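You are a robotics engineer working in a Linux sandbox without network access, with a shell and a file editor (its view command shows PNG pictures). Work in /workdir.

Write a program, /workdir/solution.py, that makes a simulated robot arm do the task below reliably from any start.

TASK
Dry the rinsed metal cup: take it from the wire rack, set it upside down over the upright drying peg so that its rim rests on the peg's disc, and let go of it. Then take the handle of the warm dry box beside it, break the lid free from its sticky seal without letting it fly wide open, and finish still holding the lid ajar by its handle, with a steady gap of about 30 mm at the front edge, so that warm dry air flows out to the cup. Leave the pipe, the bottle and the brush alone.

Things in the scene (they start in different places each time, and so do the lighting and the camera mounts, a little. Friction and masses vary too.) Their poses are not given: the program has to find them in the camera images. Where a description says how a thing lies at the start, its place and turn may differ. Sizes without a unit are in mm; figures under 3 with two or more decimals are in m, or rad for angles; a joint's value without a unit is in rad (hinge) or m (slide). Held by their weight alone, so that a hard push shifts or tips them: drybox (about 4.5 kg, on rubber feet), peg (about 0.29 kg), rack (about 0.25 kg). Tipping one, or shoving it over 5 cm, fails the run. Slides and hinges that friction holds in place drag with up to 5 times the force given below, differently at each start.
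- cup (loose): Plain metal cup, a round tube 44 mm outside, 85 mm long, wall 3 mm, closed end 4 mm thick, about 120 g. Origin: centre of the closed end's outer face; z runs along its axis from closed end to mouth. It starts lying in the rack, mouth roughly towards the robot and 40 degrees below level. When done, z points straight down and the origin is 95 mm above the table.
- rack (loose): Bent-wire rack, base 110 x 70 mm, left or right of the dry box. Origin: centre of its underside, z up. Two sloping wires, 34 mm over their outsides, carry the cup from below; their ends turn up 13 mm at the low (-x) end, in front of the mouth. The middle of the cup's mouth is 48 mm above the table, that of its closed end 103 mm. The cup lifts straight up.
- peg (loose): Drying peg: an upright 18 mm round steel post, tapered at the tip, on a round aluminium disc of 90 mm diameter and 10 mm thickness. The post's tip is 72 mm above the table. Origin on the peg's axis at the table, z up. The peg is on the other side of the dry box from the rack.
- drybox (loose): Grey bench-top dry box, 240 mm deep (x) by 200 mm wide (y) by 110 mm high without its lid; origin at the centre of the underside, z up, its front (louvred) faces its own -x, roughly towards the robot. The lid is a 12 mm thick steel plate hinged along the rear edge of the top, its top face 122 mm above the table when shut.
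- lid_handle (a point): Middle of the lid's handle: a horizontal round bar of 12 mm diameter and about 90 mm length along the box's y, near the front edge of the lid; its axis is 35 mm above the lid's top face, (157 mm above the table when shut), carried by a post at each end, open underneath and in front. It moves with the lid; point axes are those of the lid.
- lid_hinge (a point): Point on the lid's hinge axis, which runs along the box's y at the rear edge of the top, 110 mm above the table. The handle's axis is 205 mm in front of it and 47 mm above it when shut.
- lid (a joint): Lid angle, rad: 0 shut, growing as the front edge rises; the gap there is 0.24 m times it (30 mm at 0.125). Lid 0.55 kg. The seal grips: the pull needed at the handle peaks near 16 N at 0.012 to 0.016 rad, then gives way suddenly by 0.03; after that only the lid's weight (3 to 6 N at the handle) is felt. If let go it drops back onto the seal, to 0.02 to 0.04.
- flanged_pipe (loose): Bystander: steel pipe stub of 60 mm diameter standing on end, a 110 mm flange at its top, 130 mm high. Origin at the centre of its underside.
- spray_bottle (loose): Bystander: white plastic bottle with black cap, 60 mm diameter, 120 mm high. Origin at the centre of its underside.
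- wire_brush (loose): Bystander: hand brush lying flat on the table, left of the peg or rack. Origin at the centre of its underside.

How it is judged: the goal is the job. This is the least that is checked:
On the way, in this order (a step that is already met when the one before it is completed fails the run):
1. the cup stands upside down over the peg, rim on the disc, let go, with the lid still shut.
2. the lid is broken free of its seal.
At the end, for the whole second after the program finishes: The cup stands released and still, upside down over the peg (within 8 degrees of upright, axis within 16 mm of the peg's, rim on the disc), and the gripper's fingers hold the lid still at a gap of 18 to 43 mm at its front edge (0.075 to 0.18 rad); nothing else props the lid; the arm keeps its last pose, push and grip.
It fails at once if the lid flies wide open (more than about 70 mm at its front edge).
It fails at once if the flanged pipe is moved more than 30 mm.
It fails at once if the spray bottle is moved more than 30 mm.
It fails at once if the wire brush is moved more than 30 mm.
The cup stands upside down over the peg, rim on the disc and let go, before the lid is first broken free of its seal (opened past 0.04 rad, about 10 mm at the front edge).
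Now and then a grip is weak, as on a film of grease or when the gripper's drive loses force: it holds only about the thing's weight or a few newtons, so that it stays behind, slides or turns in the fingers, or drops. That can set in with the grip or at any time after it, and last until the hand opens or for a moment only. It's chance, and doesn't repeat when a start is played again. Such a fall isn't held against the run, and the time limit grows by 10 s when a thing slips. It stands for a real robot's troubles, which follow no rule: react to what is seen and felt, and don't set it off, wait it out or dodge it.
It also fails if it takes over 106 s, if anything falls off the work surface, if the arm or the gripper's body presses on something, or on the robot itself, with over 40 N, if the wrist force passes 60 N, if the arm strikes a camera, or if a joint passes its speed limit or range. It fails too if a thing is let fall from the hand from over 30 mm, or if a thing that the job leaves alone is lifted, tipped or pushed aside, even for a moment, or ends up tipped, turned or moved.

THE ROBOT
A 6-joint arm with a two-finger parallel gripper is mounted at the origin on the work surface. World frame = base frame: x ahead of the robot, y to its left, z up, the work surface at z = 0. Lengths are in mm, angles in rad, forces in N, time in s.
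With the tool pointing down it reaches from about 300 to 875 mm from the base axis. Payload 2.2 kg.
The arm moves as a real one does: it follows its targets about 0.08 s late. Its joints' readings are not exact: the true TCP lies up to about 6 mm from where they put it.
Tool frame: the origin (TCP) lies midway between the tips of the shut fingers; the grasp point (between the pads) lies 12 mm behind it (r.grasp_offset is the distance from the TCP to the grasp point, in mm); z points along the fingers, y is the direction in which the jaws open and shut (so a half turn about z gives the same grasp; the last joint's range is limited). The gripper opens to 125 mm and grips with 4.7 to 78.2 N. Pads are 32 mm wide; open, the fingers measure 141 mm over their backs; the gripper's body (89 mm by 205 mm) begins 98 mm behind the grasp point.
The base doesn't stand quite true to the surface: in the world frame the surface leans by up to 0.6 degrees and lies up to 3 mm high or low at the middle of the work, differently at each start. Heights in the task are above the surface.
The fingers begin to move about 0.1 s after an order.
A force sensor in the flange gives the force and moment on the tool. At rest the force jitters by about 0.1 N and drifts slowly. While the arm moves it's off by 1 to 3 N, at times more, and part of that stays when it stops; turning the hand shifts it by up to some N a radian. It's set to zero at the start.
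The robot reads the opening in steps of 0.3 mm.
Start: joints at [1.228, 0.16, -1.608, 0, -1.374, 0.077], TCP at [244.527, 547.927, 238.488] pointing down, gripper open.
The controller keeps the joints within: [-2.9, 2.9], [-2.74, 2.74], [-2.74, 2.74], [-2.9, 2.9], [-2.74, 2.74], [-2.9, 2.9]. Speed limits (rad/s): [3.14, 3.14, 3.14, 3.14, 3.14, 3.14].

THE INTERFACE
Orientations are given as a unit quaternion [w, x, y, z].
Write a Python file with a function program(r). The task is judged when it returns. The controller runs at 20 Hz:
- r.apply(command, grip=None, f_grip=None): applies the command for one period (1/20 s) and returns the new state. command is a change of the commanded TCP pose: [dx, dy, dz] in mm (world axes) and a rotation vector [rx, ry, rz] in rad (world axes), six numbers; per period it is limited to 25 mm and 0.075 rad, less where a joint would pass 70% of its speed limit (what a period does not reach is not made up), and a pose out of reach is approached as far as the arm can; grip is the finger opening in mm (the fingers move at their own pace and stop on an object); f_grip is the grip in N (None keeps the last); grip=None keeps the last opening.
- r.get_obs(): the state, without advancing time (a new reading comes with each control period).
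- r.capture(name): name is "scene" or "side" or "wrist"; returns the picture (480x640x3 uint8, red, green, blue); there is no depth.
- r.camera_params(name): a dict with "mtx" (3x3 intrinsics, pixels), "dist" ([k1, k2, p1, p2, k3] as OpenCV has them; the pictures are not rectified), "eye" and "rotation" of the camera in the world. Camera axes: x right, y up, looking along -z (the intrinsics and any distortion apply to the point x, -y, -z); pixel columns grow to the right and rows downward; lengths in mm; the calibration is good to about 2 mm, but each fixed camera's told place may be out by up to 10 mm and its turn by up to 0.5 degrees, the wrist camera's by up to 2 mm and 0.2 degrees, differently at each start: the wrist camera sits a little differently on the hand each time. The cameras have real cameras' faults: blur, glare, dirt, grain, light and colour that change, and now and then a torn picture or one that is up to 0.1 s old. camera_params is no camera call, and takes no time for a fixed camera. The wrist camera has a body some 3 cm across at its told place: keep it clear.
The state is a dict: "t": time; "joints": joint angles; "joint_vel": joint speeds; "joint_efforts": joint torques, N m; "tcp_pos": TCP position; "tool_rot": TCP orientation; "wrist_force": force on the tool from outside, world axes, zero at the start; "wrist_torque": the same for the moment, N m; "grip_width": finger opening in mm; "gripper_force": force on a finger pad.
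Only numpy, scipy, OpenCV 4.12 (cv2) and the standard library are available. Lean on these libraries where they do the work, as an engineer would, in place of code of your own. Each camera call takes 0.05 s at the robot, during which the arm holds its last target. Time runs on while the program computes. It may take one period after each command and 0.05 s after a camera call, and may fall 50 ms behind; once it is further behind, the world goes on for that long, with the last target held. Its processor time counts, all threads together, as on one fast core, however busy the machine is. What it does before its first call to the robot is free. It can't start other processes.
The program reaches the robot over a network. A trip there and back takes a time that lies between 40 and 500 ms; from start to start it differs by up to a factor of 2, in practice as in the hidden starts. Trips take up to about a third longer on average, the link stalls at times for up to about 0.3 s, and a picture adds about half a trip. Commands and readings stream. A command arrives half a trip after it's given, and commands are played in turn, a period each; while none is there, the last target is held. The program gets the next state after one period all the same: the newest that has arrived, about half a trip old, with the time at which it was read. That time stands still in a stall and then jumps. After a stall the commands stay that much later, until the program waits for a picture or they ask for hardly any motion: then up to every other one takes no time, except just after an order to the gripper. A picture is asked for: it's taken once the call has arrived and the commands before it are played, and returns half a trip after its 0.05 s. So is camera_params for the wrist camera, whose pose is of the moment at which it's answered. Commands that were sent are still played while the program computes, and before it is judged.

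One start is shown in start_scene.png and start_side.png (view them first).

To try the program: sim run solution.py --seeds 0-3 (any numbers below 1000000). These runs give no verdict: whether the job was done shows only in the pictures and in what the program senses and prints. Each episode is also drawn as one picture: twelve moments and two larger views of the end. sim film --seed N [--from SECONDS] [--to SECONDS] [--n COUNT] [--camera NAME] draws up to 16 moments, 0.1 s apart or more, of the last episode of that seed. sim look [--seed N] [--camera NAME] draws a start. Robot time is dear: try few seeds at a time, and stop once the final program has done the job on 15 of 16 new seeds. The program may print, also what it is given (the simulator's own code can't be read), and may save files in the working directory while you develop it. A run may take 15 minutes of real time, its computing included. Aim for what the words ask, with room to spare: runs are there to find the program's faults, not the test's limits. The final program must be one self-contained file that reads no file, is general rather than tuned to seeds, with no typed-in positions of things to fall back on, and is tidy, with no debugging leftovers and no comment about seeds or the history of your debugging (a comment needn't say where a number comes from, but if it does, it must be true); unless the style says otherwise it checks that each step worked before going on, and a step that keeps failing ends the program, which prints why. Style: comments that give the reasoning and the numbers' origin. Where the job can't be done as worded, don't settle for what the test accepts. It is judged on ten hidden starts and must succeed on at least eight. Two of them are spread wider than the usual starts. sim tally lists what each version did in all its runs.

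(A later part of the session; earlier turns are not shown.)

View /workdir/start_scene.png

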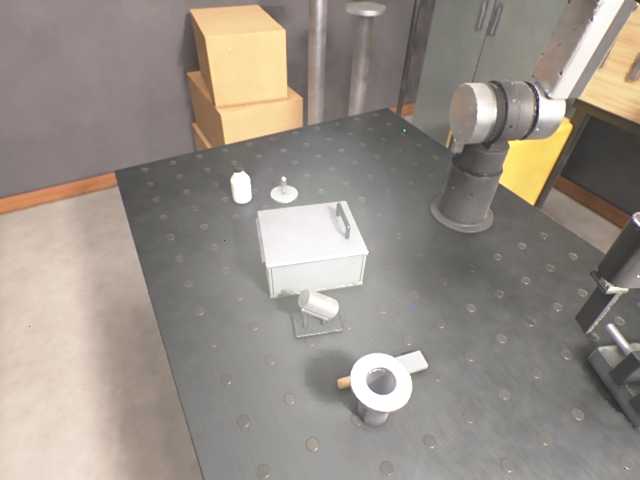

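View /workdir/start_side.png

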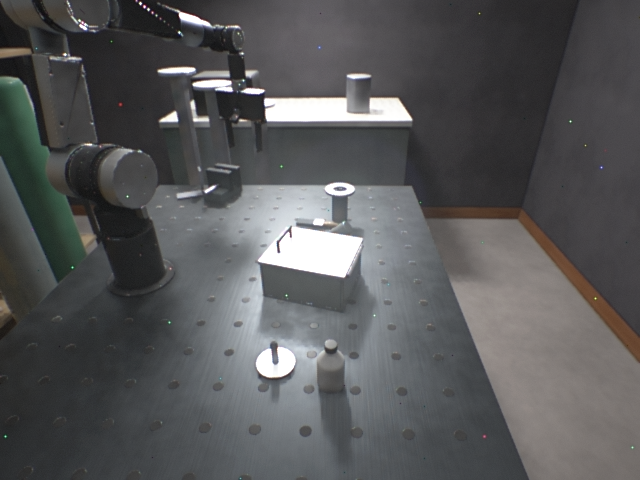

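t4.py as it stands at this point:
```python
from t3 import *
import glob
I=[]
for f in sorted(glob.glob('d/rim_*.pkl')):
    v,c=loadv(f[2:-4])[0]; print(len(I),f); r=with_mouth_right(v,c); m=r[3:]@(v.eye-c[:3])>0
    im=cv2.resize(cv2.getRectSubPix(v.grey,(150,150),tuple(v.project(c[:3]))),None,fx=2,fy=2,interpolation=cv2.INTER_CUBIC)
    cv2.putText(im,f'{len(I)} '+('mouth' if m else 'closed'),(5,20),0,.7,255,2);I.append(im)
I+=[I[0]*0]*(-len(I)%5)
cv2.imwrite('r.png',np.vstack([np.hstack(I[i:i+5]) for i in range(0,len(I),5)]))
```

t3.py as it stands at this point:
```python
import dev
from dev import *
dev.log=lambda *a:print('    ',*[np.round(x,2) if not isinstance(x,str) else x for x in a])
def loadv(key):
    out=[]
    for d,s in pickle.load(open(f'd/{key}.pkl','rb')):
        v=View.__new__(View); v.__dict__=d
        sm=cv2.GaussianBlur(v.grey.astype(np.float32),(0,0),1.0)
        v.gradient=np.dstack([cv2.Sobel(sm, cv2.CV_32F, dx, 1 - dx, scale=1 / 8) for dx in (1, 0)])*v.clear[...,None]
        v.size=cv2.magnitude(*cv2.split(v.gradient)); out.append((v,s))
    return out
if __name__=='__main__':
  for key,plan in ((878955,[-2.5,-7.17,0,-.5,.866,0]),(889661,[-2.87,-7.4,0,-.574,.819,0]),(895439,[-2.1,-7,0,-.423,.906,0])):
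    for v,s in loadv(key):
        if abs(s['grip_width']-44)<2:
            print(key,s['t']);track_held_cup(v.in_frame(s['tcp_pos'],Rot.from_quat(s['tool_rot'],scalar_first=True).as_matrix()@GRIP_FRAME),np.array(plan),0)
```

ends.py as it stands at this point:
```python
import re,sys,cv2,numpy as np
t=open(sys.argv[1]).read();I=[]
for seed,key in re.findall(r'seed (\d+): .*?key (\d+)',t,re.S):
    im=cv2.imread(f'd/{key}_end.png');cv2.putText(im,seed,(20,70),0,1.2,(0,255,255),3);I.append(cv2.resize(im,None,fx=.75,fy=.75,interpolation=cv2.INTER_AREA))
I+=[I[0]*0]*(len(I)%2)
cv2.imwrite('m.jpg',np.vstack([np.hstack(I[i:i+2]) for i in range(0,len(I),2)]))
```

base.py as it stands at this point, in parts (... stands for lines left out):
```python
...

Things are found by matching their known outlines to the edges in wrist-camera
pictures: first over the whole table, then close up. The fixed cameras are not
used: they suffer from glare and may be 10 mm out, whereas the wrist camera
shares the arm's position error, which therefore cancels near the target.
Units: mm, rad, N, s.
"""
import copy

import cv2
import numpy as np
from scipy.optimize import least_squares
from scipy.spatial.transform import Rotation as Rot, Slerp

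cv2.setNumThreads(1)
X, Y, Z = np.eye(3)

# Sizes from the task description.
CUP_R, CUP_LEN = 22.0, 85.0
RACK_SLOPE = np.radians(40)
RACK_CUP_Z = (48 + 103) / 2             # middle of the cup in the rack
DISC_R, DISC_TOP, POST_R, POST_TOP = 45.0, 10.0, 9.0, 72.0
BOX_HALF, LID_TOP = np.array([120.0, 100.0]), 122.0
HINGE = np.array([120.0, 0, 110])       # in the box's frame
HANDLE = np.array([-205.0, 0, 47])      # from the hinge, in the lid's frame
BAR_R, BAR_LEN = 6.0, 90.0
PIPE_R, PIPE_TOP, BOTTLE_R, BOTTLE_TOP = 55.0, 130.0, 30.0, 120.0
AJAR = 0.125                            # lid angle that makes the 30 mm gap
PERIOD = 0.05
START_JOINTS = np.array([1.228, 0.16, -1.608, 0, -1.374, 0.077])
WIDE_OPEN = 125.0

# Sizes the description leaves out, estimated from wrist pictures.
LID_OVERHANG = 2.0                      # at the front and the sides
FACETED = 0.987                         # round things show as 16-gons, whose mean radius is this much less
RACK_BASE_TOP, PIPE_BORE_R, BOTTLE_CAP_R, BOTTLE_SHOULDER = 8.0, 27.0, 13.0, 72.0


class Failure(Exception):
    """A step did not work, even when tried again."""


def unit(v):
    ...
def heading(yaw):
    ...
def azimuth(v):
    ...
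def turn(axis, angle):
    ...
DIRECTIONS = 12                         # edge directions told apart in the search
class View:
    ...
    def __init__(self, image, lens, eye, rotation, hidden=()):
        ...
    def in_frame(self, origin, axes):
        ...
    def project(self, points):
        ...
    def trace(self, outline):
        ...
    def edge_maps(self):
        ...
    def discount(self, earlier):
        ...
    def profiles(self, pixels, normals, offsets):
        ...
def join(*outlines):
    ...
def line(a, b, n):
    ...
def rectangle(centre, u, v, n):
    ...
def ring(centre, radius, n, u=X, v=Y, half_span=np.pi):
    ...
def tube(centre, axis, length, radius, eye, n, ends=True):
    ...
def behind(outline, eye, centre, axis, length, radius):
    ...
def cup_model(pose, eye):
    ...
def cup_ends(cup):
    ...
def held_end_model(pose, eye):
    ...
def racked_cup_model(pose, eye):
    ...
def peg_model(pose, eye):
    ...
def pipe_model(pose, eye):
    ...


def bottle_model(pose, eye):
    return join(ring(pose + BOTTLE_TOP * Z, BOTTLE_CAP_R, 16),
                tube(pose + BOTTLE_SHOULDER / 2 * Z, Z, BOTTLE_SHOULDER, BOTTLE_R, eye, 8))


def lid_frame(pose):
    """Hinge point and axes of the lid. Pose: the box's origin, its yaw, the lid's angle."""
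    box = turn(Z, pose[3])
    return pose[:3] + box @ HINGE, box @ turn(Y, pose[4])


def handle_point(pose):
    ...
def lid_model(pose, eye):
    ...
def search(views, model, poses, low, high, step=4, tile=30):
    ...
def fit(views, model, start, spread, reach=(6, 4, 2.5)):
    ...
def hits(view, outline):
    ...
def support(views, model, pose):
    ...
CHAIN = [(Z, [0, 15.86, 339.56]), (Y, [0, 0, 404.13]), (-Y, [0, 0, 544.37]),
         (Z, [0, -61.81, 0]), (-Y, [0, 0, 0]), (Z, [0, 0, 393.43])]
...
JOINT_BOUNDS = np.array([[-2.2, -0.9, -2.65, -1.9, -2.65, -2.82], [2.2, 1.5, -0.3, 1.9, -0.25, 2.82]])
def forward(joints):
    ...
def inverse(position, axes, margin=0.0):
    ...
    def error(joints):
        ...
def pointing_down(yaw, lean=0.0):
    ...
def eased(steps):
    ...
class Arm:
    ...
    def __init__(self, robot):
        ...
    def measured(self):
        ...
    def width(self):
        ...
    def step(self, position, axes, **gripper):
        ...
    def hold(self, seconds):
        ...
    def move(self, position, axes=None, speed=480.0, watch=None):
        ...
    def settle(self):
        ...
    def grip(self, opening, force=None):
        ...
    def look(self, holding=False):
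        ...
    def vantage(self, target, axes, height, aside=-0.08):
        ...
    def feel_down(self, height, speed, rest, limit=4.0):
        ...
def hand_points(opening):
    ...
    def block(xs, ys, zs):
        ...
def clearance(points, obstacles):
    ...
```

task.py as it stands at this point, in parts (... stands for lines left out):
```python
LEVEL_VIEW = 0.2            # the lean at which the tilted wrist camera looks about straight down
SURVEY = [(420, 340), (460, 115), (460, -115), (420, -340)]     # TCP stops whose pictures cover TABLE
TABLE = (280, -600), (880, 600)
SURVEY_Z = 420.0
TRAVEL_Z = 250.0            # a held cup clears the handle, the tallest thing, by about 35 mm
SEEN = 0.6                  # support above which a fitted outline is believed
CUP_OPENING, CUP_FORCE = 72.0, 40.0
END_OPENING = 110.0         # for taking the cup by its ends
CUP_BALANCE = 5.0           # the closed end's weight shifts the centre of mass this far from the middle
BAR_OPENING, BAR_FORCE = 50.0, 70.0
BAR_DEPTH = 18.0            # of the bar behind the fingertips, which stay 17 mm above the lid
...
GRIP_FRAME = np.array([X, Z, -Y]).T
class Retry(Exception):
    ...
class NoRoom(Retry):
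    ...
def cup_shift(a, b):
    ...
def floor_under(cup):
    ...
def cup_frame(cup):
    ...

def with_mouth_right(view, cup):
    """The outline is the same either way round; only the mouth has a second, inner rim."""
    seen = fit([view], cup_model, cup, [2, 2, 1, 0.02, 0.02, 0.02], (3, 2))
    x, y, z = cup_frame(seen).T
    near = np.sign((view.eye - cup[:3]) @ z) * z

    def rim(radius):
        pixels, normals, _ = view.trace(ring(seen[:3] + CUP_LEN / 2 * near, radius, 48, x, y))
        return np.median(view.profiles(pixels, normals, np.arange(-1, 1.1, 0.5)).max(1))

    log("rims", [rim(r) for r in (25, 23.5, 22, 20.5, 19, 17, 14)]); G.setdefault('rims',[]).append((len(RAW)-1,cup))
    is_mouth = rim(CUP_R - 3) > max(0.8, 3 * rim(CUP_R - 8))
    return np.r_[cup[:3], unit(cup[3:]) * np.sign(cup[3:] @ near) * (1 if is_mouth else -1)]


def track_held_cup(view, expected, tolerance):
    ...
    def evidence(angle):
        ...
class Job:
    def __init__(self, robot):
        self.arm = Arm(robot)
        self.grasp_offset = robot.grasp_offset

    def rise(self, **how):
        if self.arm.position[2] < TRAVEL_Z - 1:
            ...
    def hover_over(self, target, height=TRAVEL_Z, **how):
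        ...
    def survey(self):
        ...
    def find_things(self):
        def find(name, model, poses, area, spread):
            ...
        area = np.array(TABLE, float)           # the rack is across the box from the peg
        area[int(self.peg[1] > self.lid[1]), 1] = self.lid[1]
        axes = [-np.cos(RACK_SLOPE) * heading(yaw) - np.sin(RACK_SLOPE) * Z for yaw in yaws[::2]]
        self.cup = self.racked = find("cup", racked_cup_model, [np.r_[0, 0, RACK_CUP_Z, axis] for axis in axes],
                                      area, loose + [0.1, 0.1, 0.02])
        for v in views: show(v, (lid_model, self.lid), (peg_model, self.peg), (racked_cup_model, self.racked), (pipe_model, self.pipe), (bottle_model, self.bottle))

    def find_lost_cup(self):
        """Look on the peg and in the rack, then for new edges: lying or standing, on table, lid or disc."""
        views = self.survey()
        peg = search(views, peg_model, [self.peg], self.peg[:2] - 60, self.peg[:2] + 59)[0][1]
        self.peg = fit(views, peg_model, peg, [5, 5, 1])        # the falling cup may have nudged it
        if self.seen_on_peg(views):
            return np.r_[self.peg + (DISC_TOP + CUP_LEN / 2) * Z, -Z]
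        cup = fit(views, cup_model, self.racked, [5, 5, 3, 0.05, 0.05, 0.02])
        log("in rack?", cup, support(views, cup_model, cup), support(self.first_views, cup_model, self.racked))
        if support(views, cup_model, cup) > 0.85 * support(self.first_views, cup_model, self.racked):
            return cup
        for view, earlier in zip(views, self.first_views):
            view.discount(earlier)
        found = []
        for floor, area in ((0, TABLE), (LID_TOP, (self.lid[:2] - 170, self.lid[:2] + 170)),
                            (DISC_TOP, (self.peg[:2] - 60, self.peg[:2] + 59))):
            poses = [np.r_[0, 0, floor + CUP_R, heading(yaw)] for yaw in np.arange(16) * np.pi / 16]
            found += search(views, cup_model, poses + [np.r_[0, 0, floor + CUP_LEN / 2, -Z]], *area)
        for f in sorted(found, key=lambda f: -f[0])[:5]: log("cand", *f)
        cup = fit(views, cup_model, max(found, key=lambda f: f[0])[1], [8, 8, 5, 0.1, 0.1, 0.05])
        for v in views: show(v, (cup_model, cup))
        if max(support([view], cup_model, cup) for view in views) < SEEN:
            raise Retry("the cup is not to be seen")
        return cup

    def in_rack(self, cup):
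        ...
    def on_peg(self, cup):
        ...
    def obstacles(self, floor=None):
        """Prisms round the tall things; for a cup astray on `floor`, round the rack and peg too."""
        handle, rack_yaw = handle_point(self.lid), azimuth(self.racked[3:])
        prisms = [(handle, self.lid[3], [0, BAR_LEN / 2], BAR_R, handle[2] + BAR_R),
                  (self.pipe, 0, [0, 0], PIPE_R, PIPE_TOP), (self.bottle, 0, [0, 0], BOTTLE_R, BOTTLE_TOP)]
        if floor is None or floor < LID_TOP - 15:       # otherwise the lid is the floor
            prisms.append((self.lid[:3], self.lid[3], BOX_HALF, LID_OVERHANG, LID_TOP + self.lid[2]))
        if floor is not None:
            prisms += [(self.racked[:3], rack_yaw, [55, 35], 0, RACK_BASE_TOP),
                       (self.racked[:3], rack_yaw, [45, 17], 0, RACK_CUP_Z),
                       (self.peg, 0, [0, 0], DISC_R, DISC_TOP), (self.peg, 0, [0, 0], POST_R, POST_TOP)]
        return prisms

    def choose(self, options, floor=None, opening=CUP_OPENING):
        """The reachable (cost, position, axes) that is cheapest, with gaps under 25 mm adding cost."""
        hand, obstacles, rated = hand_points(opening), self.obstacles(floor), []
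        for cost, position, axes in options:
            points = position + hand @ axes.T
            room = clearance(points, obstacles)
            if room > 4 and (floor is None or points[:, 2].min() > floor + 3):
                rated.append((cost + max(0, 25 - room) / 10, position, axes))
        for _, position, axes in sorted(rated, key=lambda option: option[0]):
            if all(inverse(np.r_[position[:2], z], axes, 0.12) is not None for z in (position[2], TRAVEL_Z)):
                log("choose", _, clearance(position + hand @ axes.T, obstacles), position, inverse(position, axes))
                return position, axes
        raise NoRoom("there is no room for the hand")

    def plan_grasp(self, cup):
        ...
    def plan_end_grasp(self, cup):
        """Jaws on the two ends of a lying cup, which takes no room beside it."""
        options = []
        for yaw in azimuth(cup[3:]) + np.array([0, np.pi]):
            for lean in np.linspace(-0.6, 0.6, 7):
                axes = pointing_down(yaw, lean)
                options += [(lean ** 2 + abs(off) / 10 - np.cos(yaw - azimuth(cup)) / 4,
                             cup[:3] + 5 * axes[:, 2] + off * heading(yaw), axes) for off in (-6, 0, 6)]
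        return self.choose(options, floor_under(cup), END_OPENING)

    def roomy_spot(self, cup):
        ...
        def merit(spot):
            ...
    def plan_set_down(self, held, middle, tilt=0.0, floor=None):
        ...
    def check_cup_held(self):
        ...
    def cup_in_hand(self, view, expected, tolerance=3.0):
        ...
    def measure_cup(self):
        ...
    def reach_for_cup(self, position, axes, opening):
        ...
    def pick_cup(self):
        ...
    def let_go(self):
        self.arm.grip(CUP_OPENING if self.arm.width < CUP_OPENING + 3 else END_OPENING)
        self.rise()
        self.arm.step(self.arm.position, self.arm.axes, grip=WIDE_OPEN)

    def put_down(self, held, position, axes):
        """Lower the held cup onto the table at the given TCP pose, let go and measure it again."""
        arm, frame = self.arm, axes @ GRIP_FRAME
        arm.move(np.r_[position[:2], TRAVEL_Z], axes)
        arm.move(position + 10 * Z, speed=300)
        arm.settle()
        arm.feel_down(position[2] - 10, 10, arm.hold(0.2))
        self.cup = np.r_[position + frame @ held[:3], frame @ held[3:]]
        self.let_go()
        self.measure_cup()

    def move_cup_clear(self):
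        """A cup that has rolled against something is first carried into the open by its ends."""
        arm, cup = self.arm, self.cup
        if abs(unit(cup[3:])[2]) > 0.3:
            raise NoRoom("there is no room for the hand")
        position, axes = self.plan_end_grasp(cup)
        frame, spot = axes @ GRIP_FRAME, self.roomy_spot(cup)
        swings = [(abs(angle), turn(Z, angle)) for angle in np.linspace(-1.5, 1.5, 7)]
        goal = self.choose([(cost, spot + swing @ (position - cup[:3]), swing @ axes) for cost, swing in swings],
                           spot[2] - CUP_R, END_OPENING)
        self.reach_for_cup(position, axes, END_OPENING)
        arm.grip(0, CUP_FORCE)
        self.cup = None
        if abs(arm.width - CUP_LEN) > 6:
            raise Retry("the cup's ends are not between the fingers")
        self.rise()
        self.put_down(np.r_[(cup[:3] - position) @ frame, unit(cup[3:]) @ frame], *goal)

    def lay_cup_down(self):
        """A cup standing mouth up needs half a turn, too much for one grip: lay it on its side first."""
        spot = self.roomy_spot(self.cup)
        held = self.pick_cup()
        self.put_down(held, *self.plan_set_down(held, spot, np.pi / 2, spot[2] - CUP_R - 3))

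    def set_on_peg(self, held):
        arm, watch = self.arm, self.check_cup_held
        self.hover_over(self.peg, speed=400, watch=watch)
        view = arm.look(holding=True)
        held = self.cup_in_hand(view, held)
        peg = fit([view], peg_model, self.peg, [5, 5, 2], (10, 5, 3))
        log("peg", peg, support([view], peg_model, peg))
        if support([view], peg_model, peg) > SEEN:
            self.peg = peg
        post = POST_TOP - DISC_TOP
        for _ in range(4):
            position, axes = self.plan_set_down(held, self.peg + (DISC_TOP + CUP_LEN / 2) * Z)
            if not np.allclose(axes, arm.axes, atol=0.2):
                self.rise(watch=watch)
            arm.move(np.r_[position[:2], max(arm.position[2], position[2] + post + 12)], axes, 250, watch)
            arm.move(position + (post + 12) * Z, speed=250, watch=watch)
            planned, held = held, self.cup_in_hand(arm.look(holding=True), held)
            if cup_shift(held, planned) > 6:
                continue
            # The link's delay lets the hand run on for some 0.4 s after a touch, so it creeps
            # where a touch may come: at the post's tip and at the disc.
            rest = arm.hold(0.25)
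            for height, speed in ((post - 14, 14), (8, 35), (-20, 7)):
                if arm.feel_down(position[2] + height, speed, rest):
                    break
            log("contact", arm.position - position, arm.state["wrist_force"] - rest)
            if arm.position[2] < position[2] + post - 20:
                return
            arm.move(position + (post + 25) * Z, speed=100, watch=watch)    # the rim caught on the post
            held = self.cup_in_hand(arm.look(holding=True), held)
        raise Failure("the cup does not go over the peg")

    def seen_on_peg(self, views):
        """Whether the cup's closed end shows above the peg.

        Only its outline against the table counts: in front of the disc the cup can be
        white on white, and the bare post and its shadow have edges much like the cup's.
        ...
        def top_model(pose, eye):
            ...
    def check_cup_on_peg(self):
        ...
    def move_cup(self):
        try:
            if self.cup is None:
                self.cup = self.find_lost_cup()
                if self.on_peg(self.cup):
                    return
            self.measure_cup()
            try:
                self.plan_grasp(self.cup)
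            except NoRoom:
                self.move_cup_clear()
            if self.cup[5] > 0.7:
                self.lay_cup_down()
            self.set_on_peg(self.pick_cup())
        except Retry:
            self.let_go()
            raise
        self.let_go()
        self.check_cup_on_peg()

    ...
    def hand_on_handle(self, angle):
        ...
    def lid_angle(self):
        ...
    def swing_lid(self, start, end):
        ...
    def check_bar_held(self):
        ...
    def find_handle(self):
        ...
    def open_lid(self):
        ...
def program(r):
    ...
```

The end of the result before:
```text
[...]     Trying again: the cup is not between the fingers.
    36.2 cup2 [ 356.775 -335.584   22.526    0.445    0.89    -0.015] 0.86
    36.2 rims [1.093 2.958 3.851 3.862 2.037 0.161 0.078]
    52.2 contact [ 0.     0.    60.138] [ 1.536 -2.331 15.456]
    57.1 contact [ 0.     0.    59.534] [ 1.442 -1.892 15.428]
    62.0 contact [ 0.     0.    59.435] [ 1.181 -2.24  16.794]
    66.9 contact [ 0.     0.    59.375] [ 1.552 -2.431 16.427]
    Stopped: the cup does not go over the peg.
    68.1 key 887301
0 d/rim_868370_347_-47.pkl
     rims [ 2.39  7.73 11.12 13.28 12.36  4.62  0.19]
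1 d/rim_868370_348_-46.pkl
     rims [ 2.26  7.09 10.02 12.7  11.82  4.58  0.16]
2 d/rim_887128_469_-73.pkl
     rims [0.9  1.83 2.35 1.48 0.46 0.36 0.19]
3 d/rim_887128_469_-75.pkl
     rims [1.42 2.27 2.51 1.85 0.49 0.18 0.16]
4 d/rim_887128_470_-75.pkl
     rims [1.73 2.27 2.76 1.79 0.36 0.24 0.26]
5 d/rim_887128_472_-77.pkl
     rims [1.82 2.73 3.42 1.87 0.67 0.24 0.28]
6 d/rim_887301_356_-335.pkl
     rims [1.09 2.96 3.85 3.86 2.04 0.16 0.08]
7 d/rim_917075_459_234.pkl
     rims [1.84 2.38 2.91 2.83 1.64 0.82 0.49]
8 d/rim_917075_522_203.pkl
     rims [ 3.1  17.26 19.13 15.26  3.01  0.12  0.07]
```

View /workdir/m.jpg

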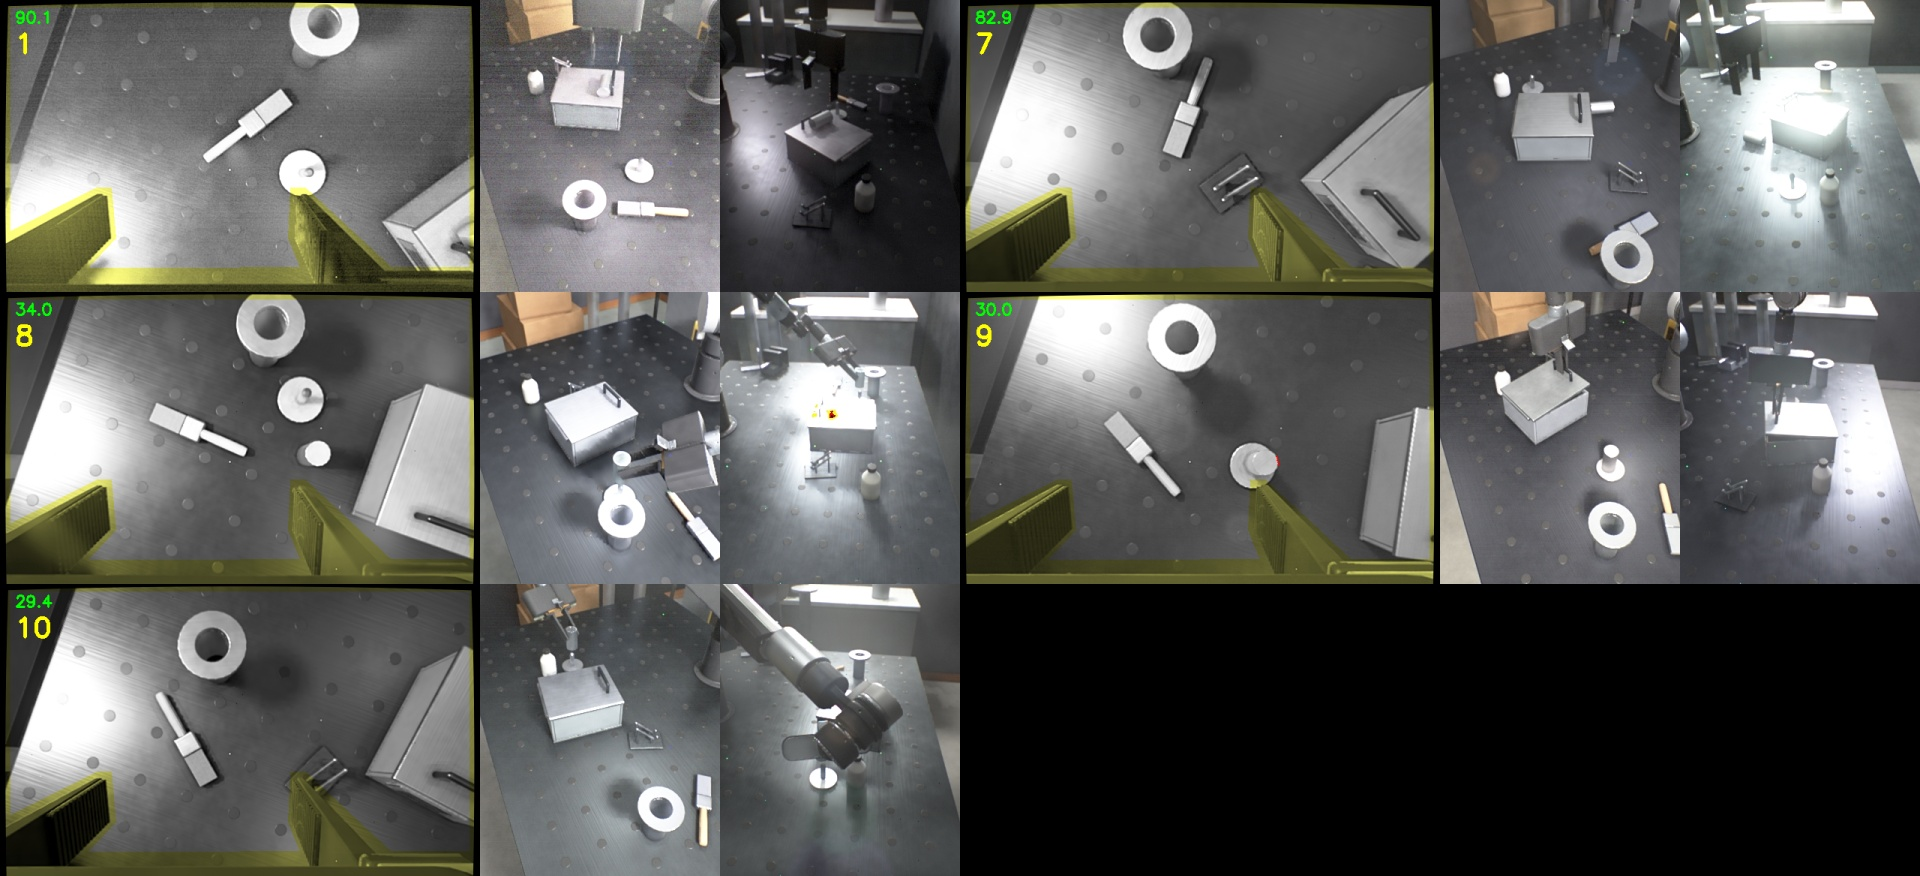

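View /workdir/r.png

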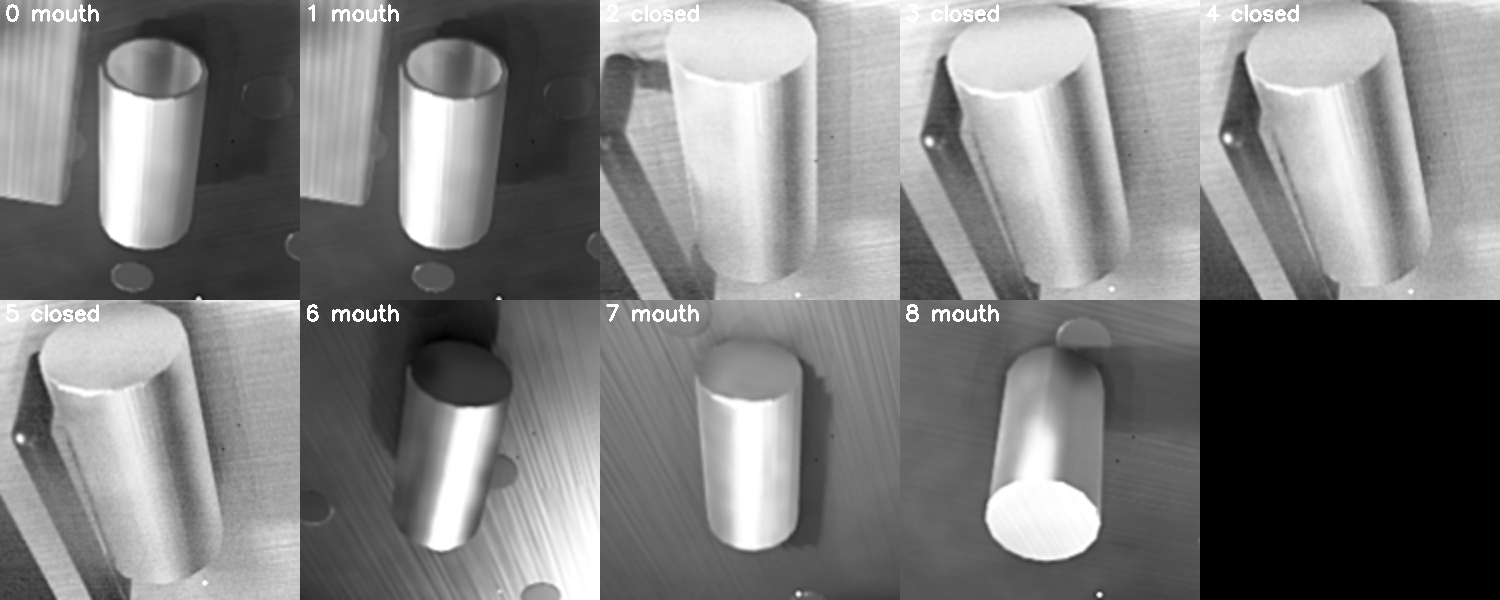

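```bash
cd /workdir; python3 - <<'E'
def rep(a,b):
    global s
    assert a in s,a
    s=s.replace(a,b)
def block(a,b,new):
    global s
    i=s.index(a); j=s.index(b,i); s=s[:i]+new+s[j:]
s=open('base.py').read()
rep('''def lid_frame''','''def brush_model(pose, eye, handle=True):
    """Pose: the middle of the head's underside and the yaw of the handle."""
    u, v = heading(pose[3]), heading(pose[3] + np.pi / 2)
    head = rectangle(pose[:3] + BRUSH_TOP * Z, BRUSH_HALF[0] / 2 * u, BRUSH_HALF[1] * v, 8)
    grip = tube(pose[:3] + BRUSH_HALF[0] * u + BRUSH_TOP / 2 * Z, u, BRUSH_HALF[0], BRUSH_HALF[1] / 2, eye, 10, ends=False)
    return join(head, grip) if handle else head


def lid_frame''')
rep("RACK_BASE_TOP, PIPE","BRUSH_HALF, BRUSH_TOP = (100.0, 20.0), 20.0     # head and handle are each half its length\nRACK_BASE_TOP, PIPE")
open('base.py','w').write(s)
s=open('task.py').read()
rep("np.array([0, np.pi]):","np.array([-0.5, 0.5]) * np.pi:")
block("    def rim(radius):","    return np.r_[cup[:3], unit(cup[3:]) * np.sign",'''    outer, inner = (view.trace(ring(seen[:3] + CUP_LEN / 2 * near, r, 48, x, y))[:2] for r in (CUP_R, CUP_R - CUP_WALL))
    # Only where the wall shows widest does the inner rim stand clear of the outer one's blur.
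    wide = np.argsort(np.abs(np.sum((outer[0] - inner[0]) * outer[1], 1)))[-16:]
    outer, inner = (np.median(view.profiles(*rim, np.array([-0.5, 0, 0.5])).max(1)[wide]) for rim in (outer, inner))
    log("rims", outer, inner); G.setdefault('rims',[]).append((len(RAW)-1,cup))
    is_mouth = inner > 0.7 + 0.1 * outer
''')
rep("near = np.sign((view.eye - cup[:3]) @ z) * z\n\n","near = np.sign((view.eye - cup[:3]) @ z) * z\n")
rep('''        swings = [(abs(angle), turn(Z, angle)) for angle in np.linspace(-1.5, 1.5, 7)]
        goal = self.choose([(cost, spot + swing @ (position - cup[:3]), swing @ axes) for cost, swing in swings],
                           spot[2] - CUP_R, END_OPENING)
''','''        # On the way its mouth is turned towards the robot, which suits the next grip.
        goal = self.choose([(swing @ cup[3:] @ unit(spot), spot + swing @ (position - cup[:3]), swing @ axes)
                            for swing in (turn(Z, angle) for angle in np.arange(12) * np.pi / 6)],
                           spot[2] - CUP_R, END_OPENING)
''')
rep("        self.grasp_offset = robot.grasp_offset\n",'''        self.grasp_offset = robot.grasp_offset
        self.cameras = np.array([robot.camera_params(name)["eye"] for name in ("scene", "side")])
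        self.brush = None                       # only looked for if the cup goes astray
''')
rep('''    def choose(self''','''    def reachable(self, position, axes):
        """With joint range to spare, and with the wrist well away from the fixed cameras."""
        wrist = position - CHAIN[-1][1][2] * axes[:, 2]
        return np.linalg.norm(self.cameras - wrist, axis=1).min() > 200 and inverse(position, axes, 0.12) is not None

    def choose(self''')
rep("inverse(np.r_[position[:2], z], axes, 0.12) is not None for","self.reachable(np.r_[position[:2], z], axes) for")
rep('''        for view, earlier in zip''','''        if self.brush is None:
            self.brush = self.find_brush()
        for view, earlier in zip''')
rep('''    def find_lost_cup''','''    def find_brush(self):
        """The head is a rectangle; the handle is at whichever end fits better."""
        views = self.first_views
        head = search(views, partial(brush_model, handle=False),
                      [np.array([0, 0, 0, yaw]) for yaw in np.arange(20) * np.pi / 20], (TABLE[0][0], self.lid[1]), TABLE[1])
        poses = [fit(views, brush_model, pose + [0, 0, 0, flip], [8, 8, 0, 0.1]) for _, pose in head[:4] for flip in (0, np.pi)]
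        return max(poses, key=partial(support, views, brush_model))

    def find_lost_cup''')
rep('''            prisms += [(self.racked''','''            prisms += [(self.brush[:3] + BRUSH_HALF[0] / 2 * heading(self.brush[3]), self.brush[3], BRUSH_HALF, 0, BRUSH_TOP),
                       (self.racked''')
rep("round the rack and peg too","round the low ones too")
rep('''at the given TCP pose, let go and measure it again."""''','''at the given TCP pose and let go."""''')
rep("        self.let_go()\n        self.measure_cup()\n","        self.let_go()\n")
rep("                self.move_cup_clear()\n","                self.move_cup_clear()\n                self.measure_cup()\n")
rep('''            if self.cup[5] > 0.7:
                self.lay_cup_down()
''','''            if self.cup[5] > 0.7:               # mouth up: half a turn is too much for one grip
                self.lay_cup_down(self.roomy_spot(self.cup), self.pick_cup())
                self.measure_cup()
''')
block("    def lay_cup_down","        self.put_down(held, *self.plan_set",'''    def lay_cup_down(self, spot, held):
''')
rep('''        for _ in range(4):
            position, axes = self.plan_set_down''','''        catches = 0
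        for _ in range(5):
            position, axes = self.plan_set_down''')
rep('''            held = self.cup_in_hand(arm.look(holding=True), held)
        raise Failure("the cup does not go over the peg")
''','''            held = self.cup_in_hand(arm.look(holding=True), held)
            catches += 1
            if catches == 2:
                break
        self.rise(watch=watch)                  # it is not held as believed, so start afresh from the table
        self.lay_cup_down(self.roomy_spot(np.r_[self.peg + CUP_R * Z, X]), held)
        raise Retry("the cup does not go over the peg")
''')
# brush lazily
rep('''        if self.brush is None:
            self.brush = self.find_brush()
''','')
rep('''        self.brush = None                       # only looked for if the cup goes astray
''','')
rep('''    def find_brush(self):
        """The head is a rectangle; the handle is at whichever end fits better."""''','''    @cached_property
    def brush(self):
        """Only needed if the cup goes astray. The head is a rectangle, with the handle at either end."""''')
rep("self.arm.grip(CUP_OPENING if self.arm.width < CUP_OPENING + 3 else END_OPENING)","self.arm.grip(min(WIDE_OPEN, max(CUP_OPENING, self.arm.width + END_OPENING - CUP_LEN)))")
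open('task.py','w').write(s)
E
sed -i 's/^import copy$/import copy\nfrom functools import cached_property, partial/; s/^CUP_R, CUP_LEN = 22.0, 85.0/CUP_R, CUP_LEN, CUP_WALL = 22.0, 85.0, 3.0/' base.py
cat base.py task.py devtail.py > dev.py; python3 t4.py | grep rims
cat > t5.py <<'E'
from t3 import *
import time
I=[]
for k in [878955,889661,895439,889488,899179,887197,887128,868370,917075,889124,887301]:
    j=Job.__new__(Job); j.first_views=[v for v,_ in loadv(k)[:4]]; j.lid=np.zeros(5); [v.edge_maps() for v in j.first_views]; t=time.process_time(); b=j.brush
    print(k,b,support(j.first_views,brush_model,b),time.process_time()-t)
    v=j.first_views[0]; im=cv2.cvtColor(v.grey,8)
    for q in v.trace(brush_model(b,v.eye))[0]: cv2.circle(im,tuple(int(c) for c in q.round()),1,(0,0,255),-1)
    I.append(im[:300,80:400])
I.append(I[0]*0);cv2.imwrite('m.jpg',np.vstack([np.hstack(I[:6]),np.hstack(I[6:])]))
E
python3 t5.py
```

View /workdir/m.jpg

```text
     rims 6.21 11.85
     rims 6.95 11.32
     rims 1.94 0.01
     rims 4.64 0.11
     rims 5.45 0.11
     rims 5.94 0.17
     rims 3.69 0.35
     rims 4.09 0.5
     rims 19.14 0.3
878955 [392.868 481.394   0.      0.782] 0.6881129569661373 0.8553521889999998
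889661 [491.078 494.745   0.      3.304] 0.976882398304555 0.9010280559999999
895439 [398.679 392.217   0.      0.778] 0.935615004749028 0.8841264890000002
889488 [462.112 442.945   0.      1.784] 0.9058299043293946 0.9236910549999999
899179 [432.845 418.901   0.      6.1  ] 0.9659282717556509 0.896225405
887197 [518.742 385.818   0.      4.896] 0.9828846378550629 0.8861321909999997
887128 [585.482 314.079   0.      2.552] 0.9215658679971611 0.8853297199999997
868370 [524.675 385.609   0.     -0.024] 0.9265513216004536 0.8955734849999999
917075 [496.759 466.498   0.      4.635] 0.9398998540904713 0.8527975179999991
889124 [461.294 469.8     0.      4.192] 0.9599566103181839 0.8500898679999995
887301 [426.932 402.348   0.      0.86 ] 0.9409648004659249 0.883962630000001
```

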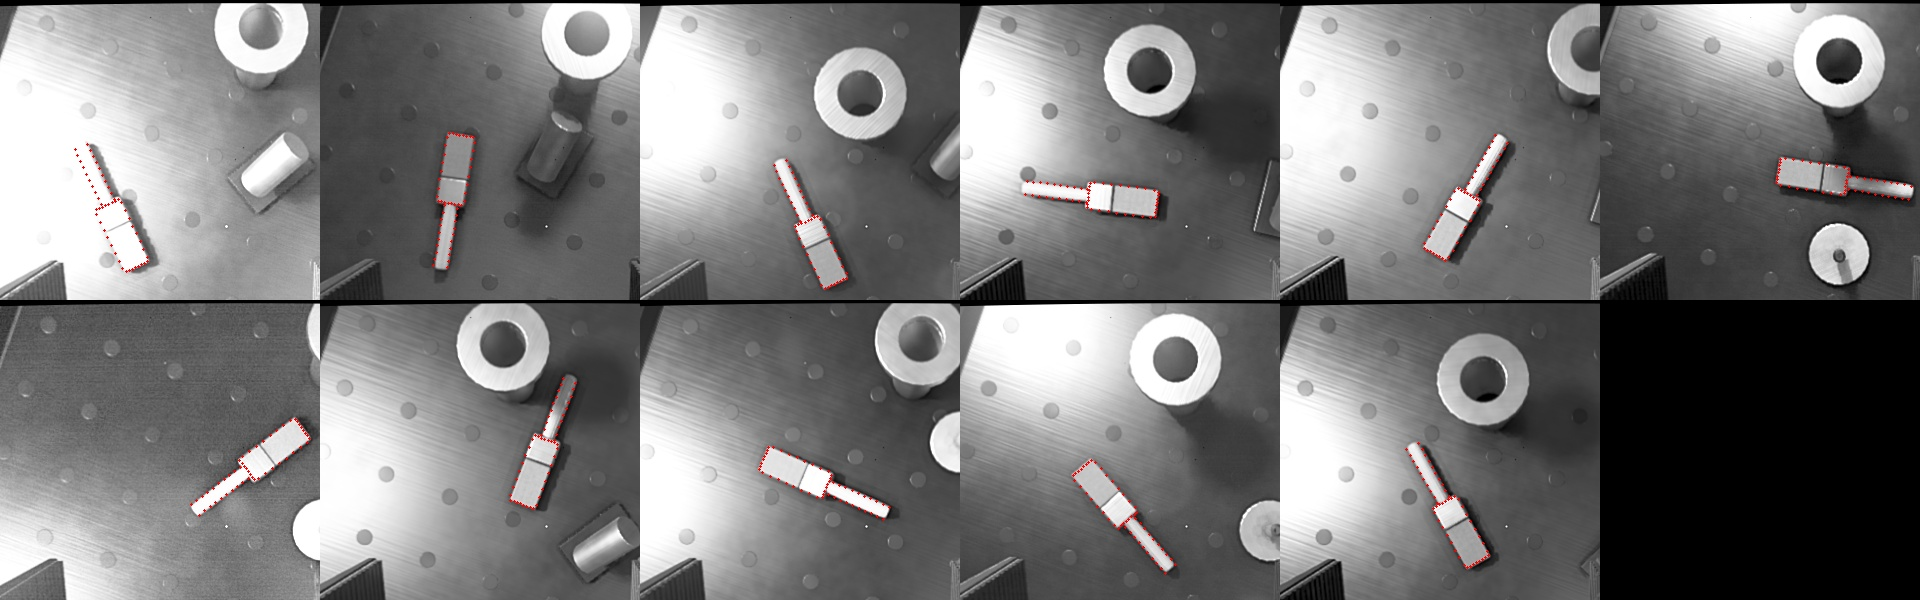

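```bash
cd /workdir; rm d/rim_*; cat dev.py inject.py plan.py > devf.py; (sim run devf.py --seeds 1; sim run devf.py --seeds 6-8; sim run devf.py --seeds 10) > f.txt; grep -E "^seed.*:.*\(|peaks|Trying|Stopped|Done|Error|turned|contact|key|INJ|rims|cup[2]|File" f.txt; python3 ends.py f.txt; python3 t4.py >/dev/null
```

View /workdir/m.jpg

View /workdir/r.png

```text
seed 1: ran (72.39 s, 6.22 s of it while the program computed)
  peaks (forces smoothed over 0.04 s; joint_speed as a share of its limit): {'wrist_N': 8.0, 'joint_speed': 0.36}
    15.7 cup2 [558.212 368.779  70.526  -0.76    0.163  -0.642] 0.875
    21.9 INJECT drop [559.661 368.926 173.208]
    Trying again: the cup is not between the fingers.
    40.8 cup2 [469.037 521.001  16.489   0.85    0.507  -0.037] 0.667
    40.8 rims 1.299 0.337
    Trying again: there is no room for the hand.
    50.8 cup2 [467.29  526.265   4.632   0.815   0.569   0.068] 0.621
    50.8 rims 0.602 0.428
    Trying again: there is no room for the hand.
    60.0 cup2 [466.504 531.436 -39.414   0.834   0.493   0.068] 0.596
    60.0 rims 0.212 0.272
    Trying again: there is no room for the hand.
    69.3 cup2 [466.996 533.149 -46.371   0.86    0.506   0.064] 0.609
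    69.3 rims 0.173 0.348
    Stopped: there is no room for the hand, after 5 tries.
    70.0 key 889661
seed 6: ran (96.41 s, 6.83 s of it while the program computed)
  peaks (forces smoothed over 0.04 s; joint_speed as a share of its limit): {'wrist_N': 32.86, 'joint_speed': 0.5}
    15.1 cup2 [ 491.992 -403.054   74.54    -0.786   -0.014   -0.642] 0.653
    22.6 INJECT drop [ 477.66  -326.079  251.002]
    Trying again: the cup is not between the fingers.
    38.0 cup2 [481.613 -71.585 144.742   0.792   0.632  -0.02 ] 0.761
    38.0 rims 4.179 0.051
    57.4 cup2 [ 342.731 -281.782   23.486   -0.626    0.778    0.012] 0.767
    57.4 rims 1.57 0.137
    77.3 contact [ 0.     0.    -5.112] [-1.923 -0.537 11.411]
    Done: the cup is on the peg and the lid is held 31 mm ajar.
    93.9 key 887128
seed 7: ran (87.13 s, 6.7 s of it while the program computed)
  peaks (forces smoothed over 0.04 s; joint_speed as a share of its limit): {'wrist_N': 23.32, 'joint_speed': 0.57}
    14.3 cup2 [457.546 259.801  75.424  -0.659   0.437  -0.642] 0.789
    20.2 INJECT drop [455.272 242.768 249.471]
    Trying again: the cup is not between the fingers.
    33.3 cup2 [300.648 -79.452  21.157  -0.841   0.533   0.021] 0.927
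    33.3 rims 3.451 11.066
    54.2 cup2 [ 369.932 -184.556   19.212   -0.841    0.539    0.018] 0.924
    54.2 rims 2.607 0.057
    71.1 contact [ 0.    0.   -5.35] [-1.803  1.113 10.448]
    Done: the cup is on the peg and the lid is held 30 mm ajar.
    85.2 key 868370
seed 8: ran (64.35 s, 3.77 s of it while the program computed)
  peaks (forces smoothed over 0.04 s; joint_speed as a share of its limit): {'wrist_N': 12.8, 'joint_speed': 0.49}
    15.0 cup2 [ 495.769 -225.31    71.964   -0.793   -0.117   -0.641] 0.971
    20.4 turned -0.01 4.912
    23.4 INJECT drop [ 493.135 -224.841   67.484]
    Trying again: the grip on the cup is not firm.
    28.1 cup2 [ 496.847 -224.034   73.036   -0.779   -0.139   -0.642] 0.953
    45.9 contact [ 0.     0.    -5.651] [-1.948 -0.444 13.005]
    Done: the cup is on the peg and the lid is held 30 mm ajar.
    62.0 key 917075
seed 10: ran (72.0 s, 6.56 s of it while the program computed)
  peaks (forces smoothed over 0.04 s; joint_speed as a share of its limit): {'wrist_N': 15.51, 'joint_speed': 0.58}
    14.2 cup2 [467.885 167.891  74.477  -0.738   0.334  -0.643] 0.673
    21.1 INJECT drop [440.678 -93.39  251.909]
    Trying again: the cup is not between the fingers.
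    36.1 cup2 [ 380.142 -329.749   21.95     0.276    0.956    0.001] 0.816
    36.1 rims 1.861 0.123
    54.8 contact [ 0.     0.    -5.783] [-1.72   0.987 11.13 ]
    Done: the cup is on the peg and the lid is held 29 mm ajar.
    70.0 key 887301
```

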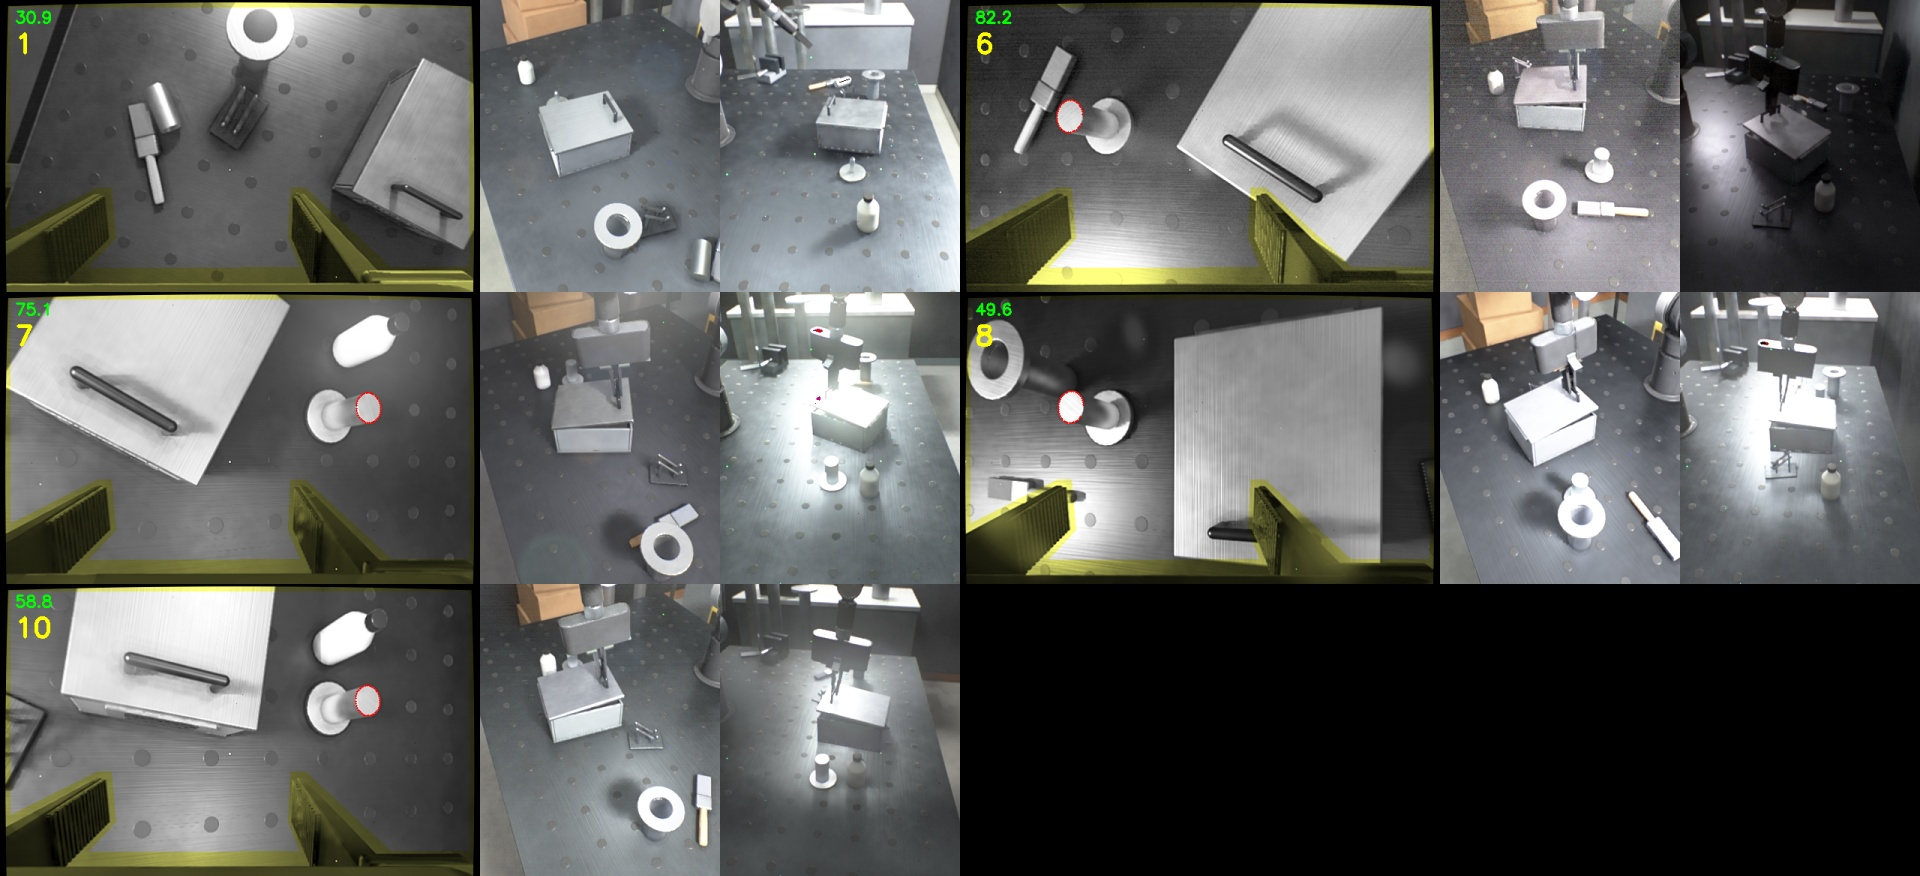

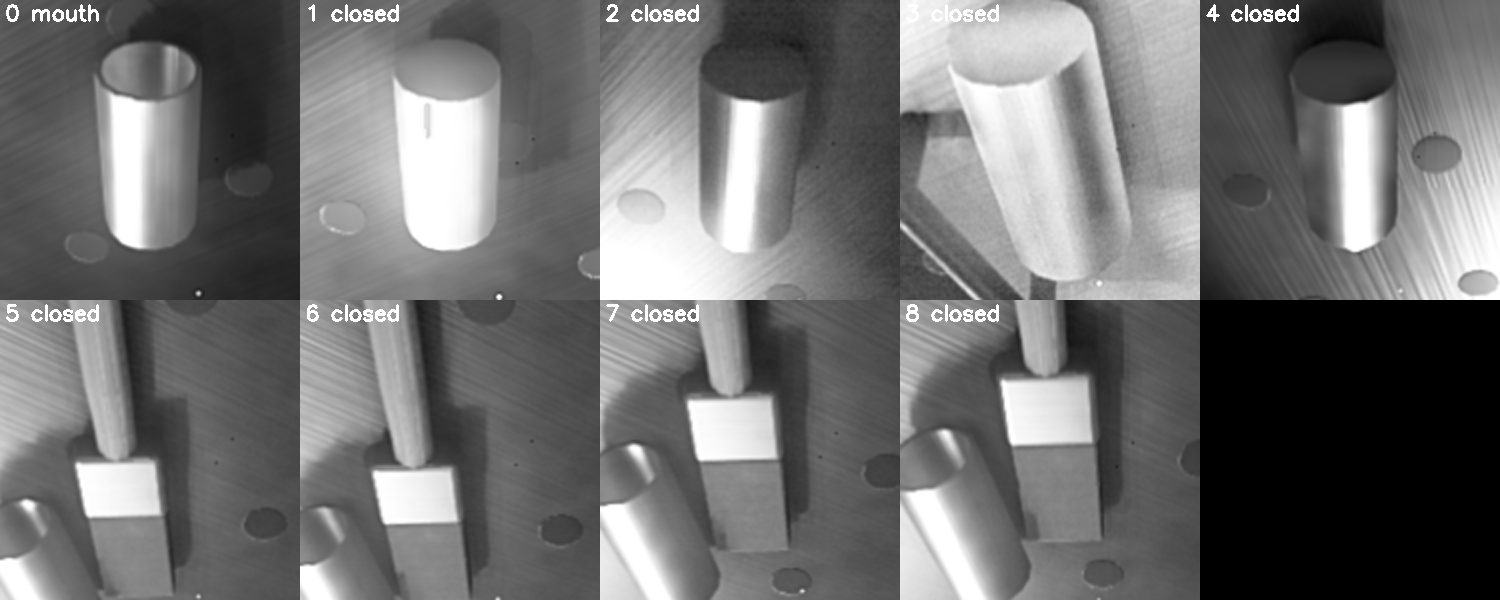

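```bash
cd /workdir; awk '/^seed 1: /,/^seed 1 drawn/' f.txt | grep -E "cand|cup1|choose" | head -12; awk '/^seed 8: /,/key/' f.txt | grep -E "plan|near|held|turned"|head -8;  awk '/^seed 6: /,/key/' f.txt | sed -n '18,50p' | cut -c1-150; sim film --seed 6 --from 41 --to 53 --n 12 --camera scene
```

```text
    13.6 cup1 [558.217 368.337  70.988  -0.746   0.165  -0.643] 0.845
    13.6 choose 0.296 27.799 [559.06  368.151  63.095] [ 0.545  0.647 -1.316  0.182 -1.372  0.708]
    15.8 choose 0.298 26.676 [558.987 368.612  62.625] [ 0.543  0.656 -1.306  0.187 -1.382  0.701]
    15.8 choose 0.298 26.676 [558.987 368.612  62.625] [ 0.543  0.656 -1.306  0.187 -1.382  0.701]
    32.7 cand 0.355 [524.    504.     22.      0.707   0.707   0.   ]
    32.7 cand 0.295 [528.    500.     22.      0.831   0.556   0.   ]
    32.7 cand 0.246 [468.    524.     22.      0.831   0.556   0.   ]
    32.7 cand 0.228 [464.    488.     22.     -0.556   0.831   0.   ]
    32.7 cand 0.222 [468.    516.     22.      0.924   0.383   0.   ]
    36.3 cup1 [469.721 520.735  19.953   0.848   0.511  -0.03 ] 0.788
    36.4 choose -6.284 226.012 [405.736 491.628 200.   ] [ 1.17  -0.211 -2.303 -0.76  -0.598 -1.952]
    46.4 cup1 [467.077 527.623   1.311   0.816   0.57    0.039] 0.763
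    18.1 plan [-2.5   -7.17  -0.    -0.5    0.866  0.   ]
    18.7 near [-1.18  -0.506  0.704  0.     0.     0.   ] 0.936 [-1.127 -0.676  0.714  0.     0.     0.   ] 0.934
    18.7 held [-3.68  -7.676  0.704 -0.5    0.866  0.   ] 44.217 15.462
    20.3 near [ 3.017  2.982 -0.114  0.     0.     0.   ] 0.926 [1.419 6.095 0.029 0.327 0.119 0.   ] 0.944
    20.4 turned -0.01 4.912
    20.4 held [-0.293 -4.483  0.59  -0.491  0.871  0.   ] 42.772 15.462
    31.4 plan [-2.5   -7.17  -0.    -0.5    0.866  0.   ]
    32.0 near [-0.676 -0.342  0.588  0.     0.     0.   ] 0.941 [-0.637 -0.515  0.515  0.     0.     0.   ] 0.939
    20.7 held [-2.922 -6.592 -0.241 -0.5    0.866  0.   ] 43.928 39.999
    22.6 INJECT drop [ 477.66  -326.079  251.002]
    Trying again: the cup is not between the fingers.
    31.9 placed [-0.9   11.962 -0.217] 0.169
    31.9 in rack? [ 490.259 -407.104   76.32    -0.784   -0.029   -0.643] 0.524 0.797
    33.5 cand 0.399 [482.093 -70.2   144.      0.707   0.707   0.   ]
    33.5 cand 0.383 [482.093 -74.2   144.      0.831   0.556   0.   ]
    33.5 cand 0.21 [478.093 -66.2   144.      0.924   0.383   0.   ]
    33.5 cand 0.2 [478.093 -66.2   144.      0.556   0.831   0.   ]
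    33.5 cand 0.174 [ 484.    -104.      22.       0.831    0.556    0.   ]
    35.6 cup1 [482.882 -70.918 141.82    0.784   0.643   0.051] 0.747
    35.6 choose -7.193 72.271 [486.125 -67.694 247.12 ] [ 0.146  0.472 -1.41  -0.255 -1.914 -0.382]
    38.0 cup2 [481.613 -71.585 144.742   0.792   0.632  -0.02 ] 0.761
    38.0 rims 4.179 0.051
    38.9 choose 1.561 7.556 [481.613 -71.585 139.742] [-0.053 -0.043 -2.01   0.    -1.174  0.844]
    39.0 choose -0.975 46.333 [ 341.613 -281.585   21.526] [-0.585  0.016 -2.203  0.    -0.923  1.883]
    54.9 cup1 [ 341.51  -281.537   27.711   -0.613    0.788   -0.035] 0.797
    54.9 choose -7.262 117.593 [ 381.97  -330.419  200.   ] [-0.677  0.63  -1.241  0.076 -1.967  0.112]
    57.4 cup2 [ 342.731 -281.782   23.486   -0.626    0.778    0.012] 0.767
    57.4 rims 1.57 0.137
    57.5 choose 0.638 29.518 [ 343.82  -283.137   19.634] [-0.699  0.709 -1.496  0.127 -1.638  0.157]
    61.3 plan [-3.83  -1.786  0.    -0.766  0.643  0.   ]
    61.9 near [-0.129 -0.681 -0.79   0.     0.     0.   ] 0.582 [-0.2   -0.46  -0.752  0.     0.     0.   ] 0.579
    61.9 held [-3.83  -1.786  0.    -0.766  0.643  0.   ] 43.928 39.999
    63.5 near [-0.369 -0.184 -0.769  0.     0.     0.   ] 0.71 [-0.411  0.001 -0.718  0.     0.     0.   ] 0.711
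    63.5 held [-4.199 -1.97  -0.769 -0.766  0.643  0.   ] 43.928 39.998
    67.5 near [-0.344 -0.902  0.541  0.     0.     0.   ] 0.58 [ 3.347 -3.078 -0.303  0.267  0.224  0.   ] 0.569
    67.5 held [-4.199 -1.97  -0.769 -0.766  0.643  0.   ] 43.928 39.999
    67.5 peg [498.416 206.124   5.593] 0.968
    67.6 choose 0.512 110.364 [502.597 205.222  60.044] [ 0.962  0.122 -2.454 -1.302 -0.889  2.402]
    71.3 near [ 0.4   -2.164  0.01   0.     0.     0.   ] 0.96 [ 0.436 -2.276 -0.029  0.     0.     0.   ] 0.961
    71.3 held [-3.799 -4.135 -0.759 -0.766  0.643  0.   ] 43.928 39.999
    77.3 contact [ 0.     0.    -5.112] [-1.923 -0.537 11.411]
picture: /workdir/pics/part_0_6.png
```

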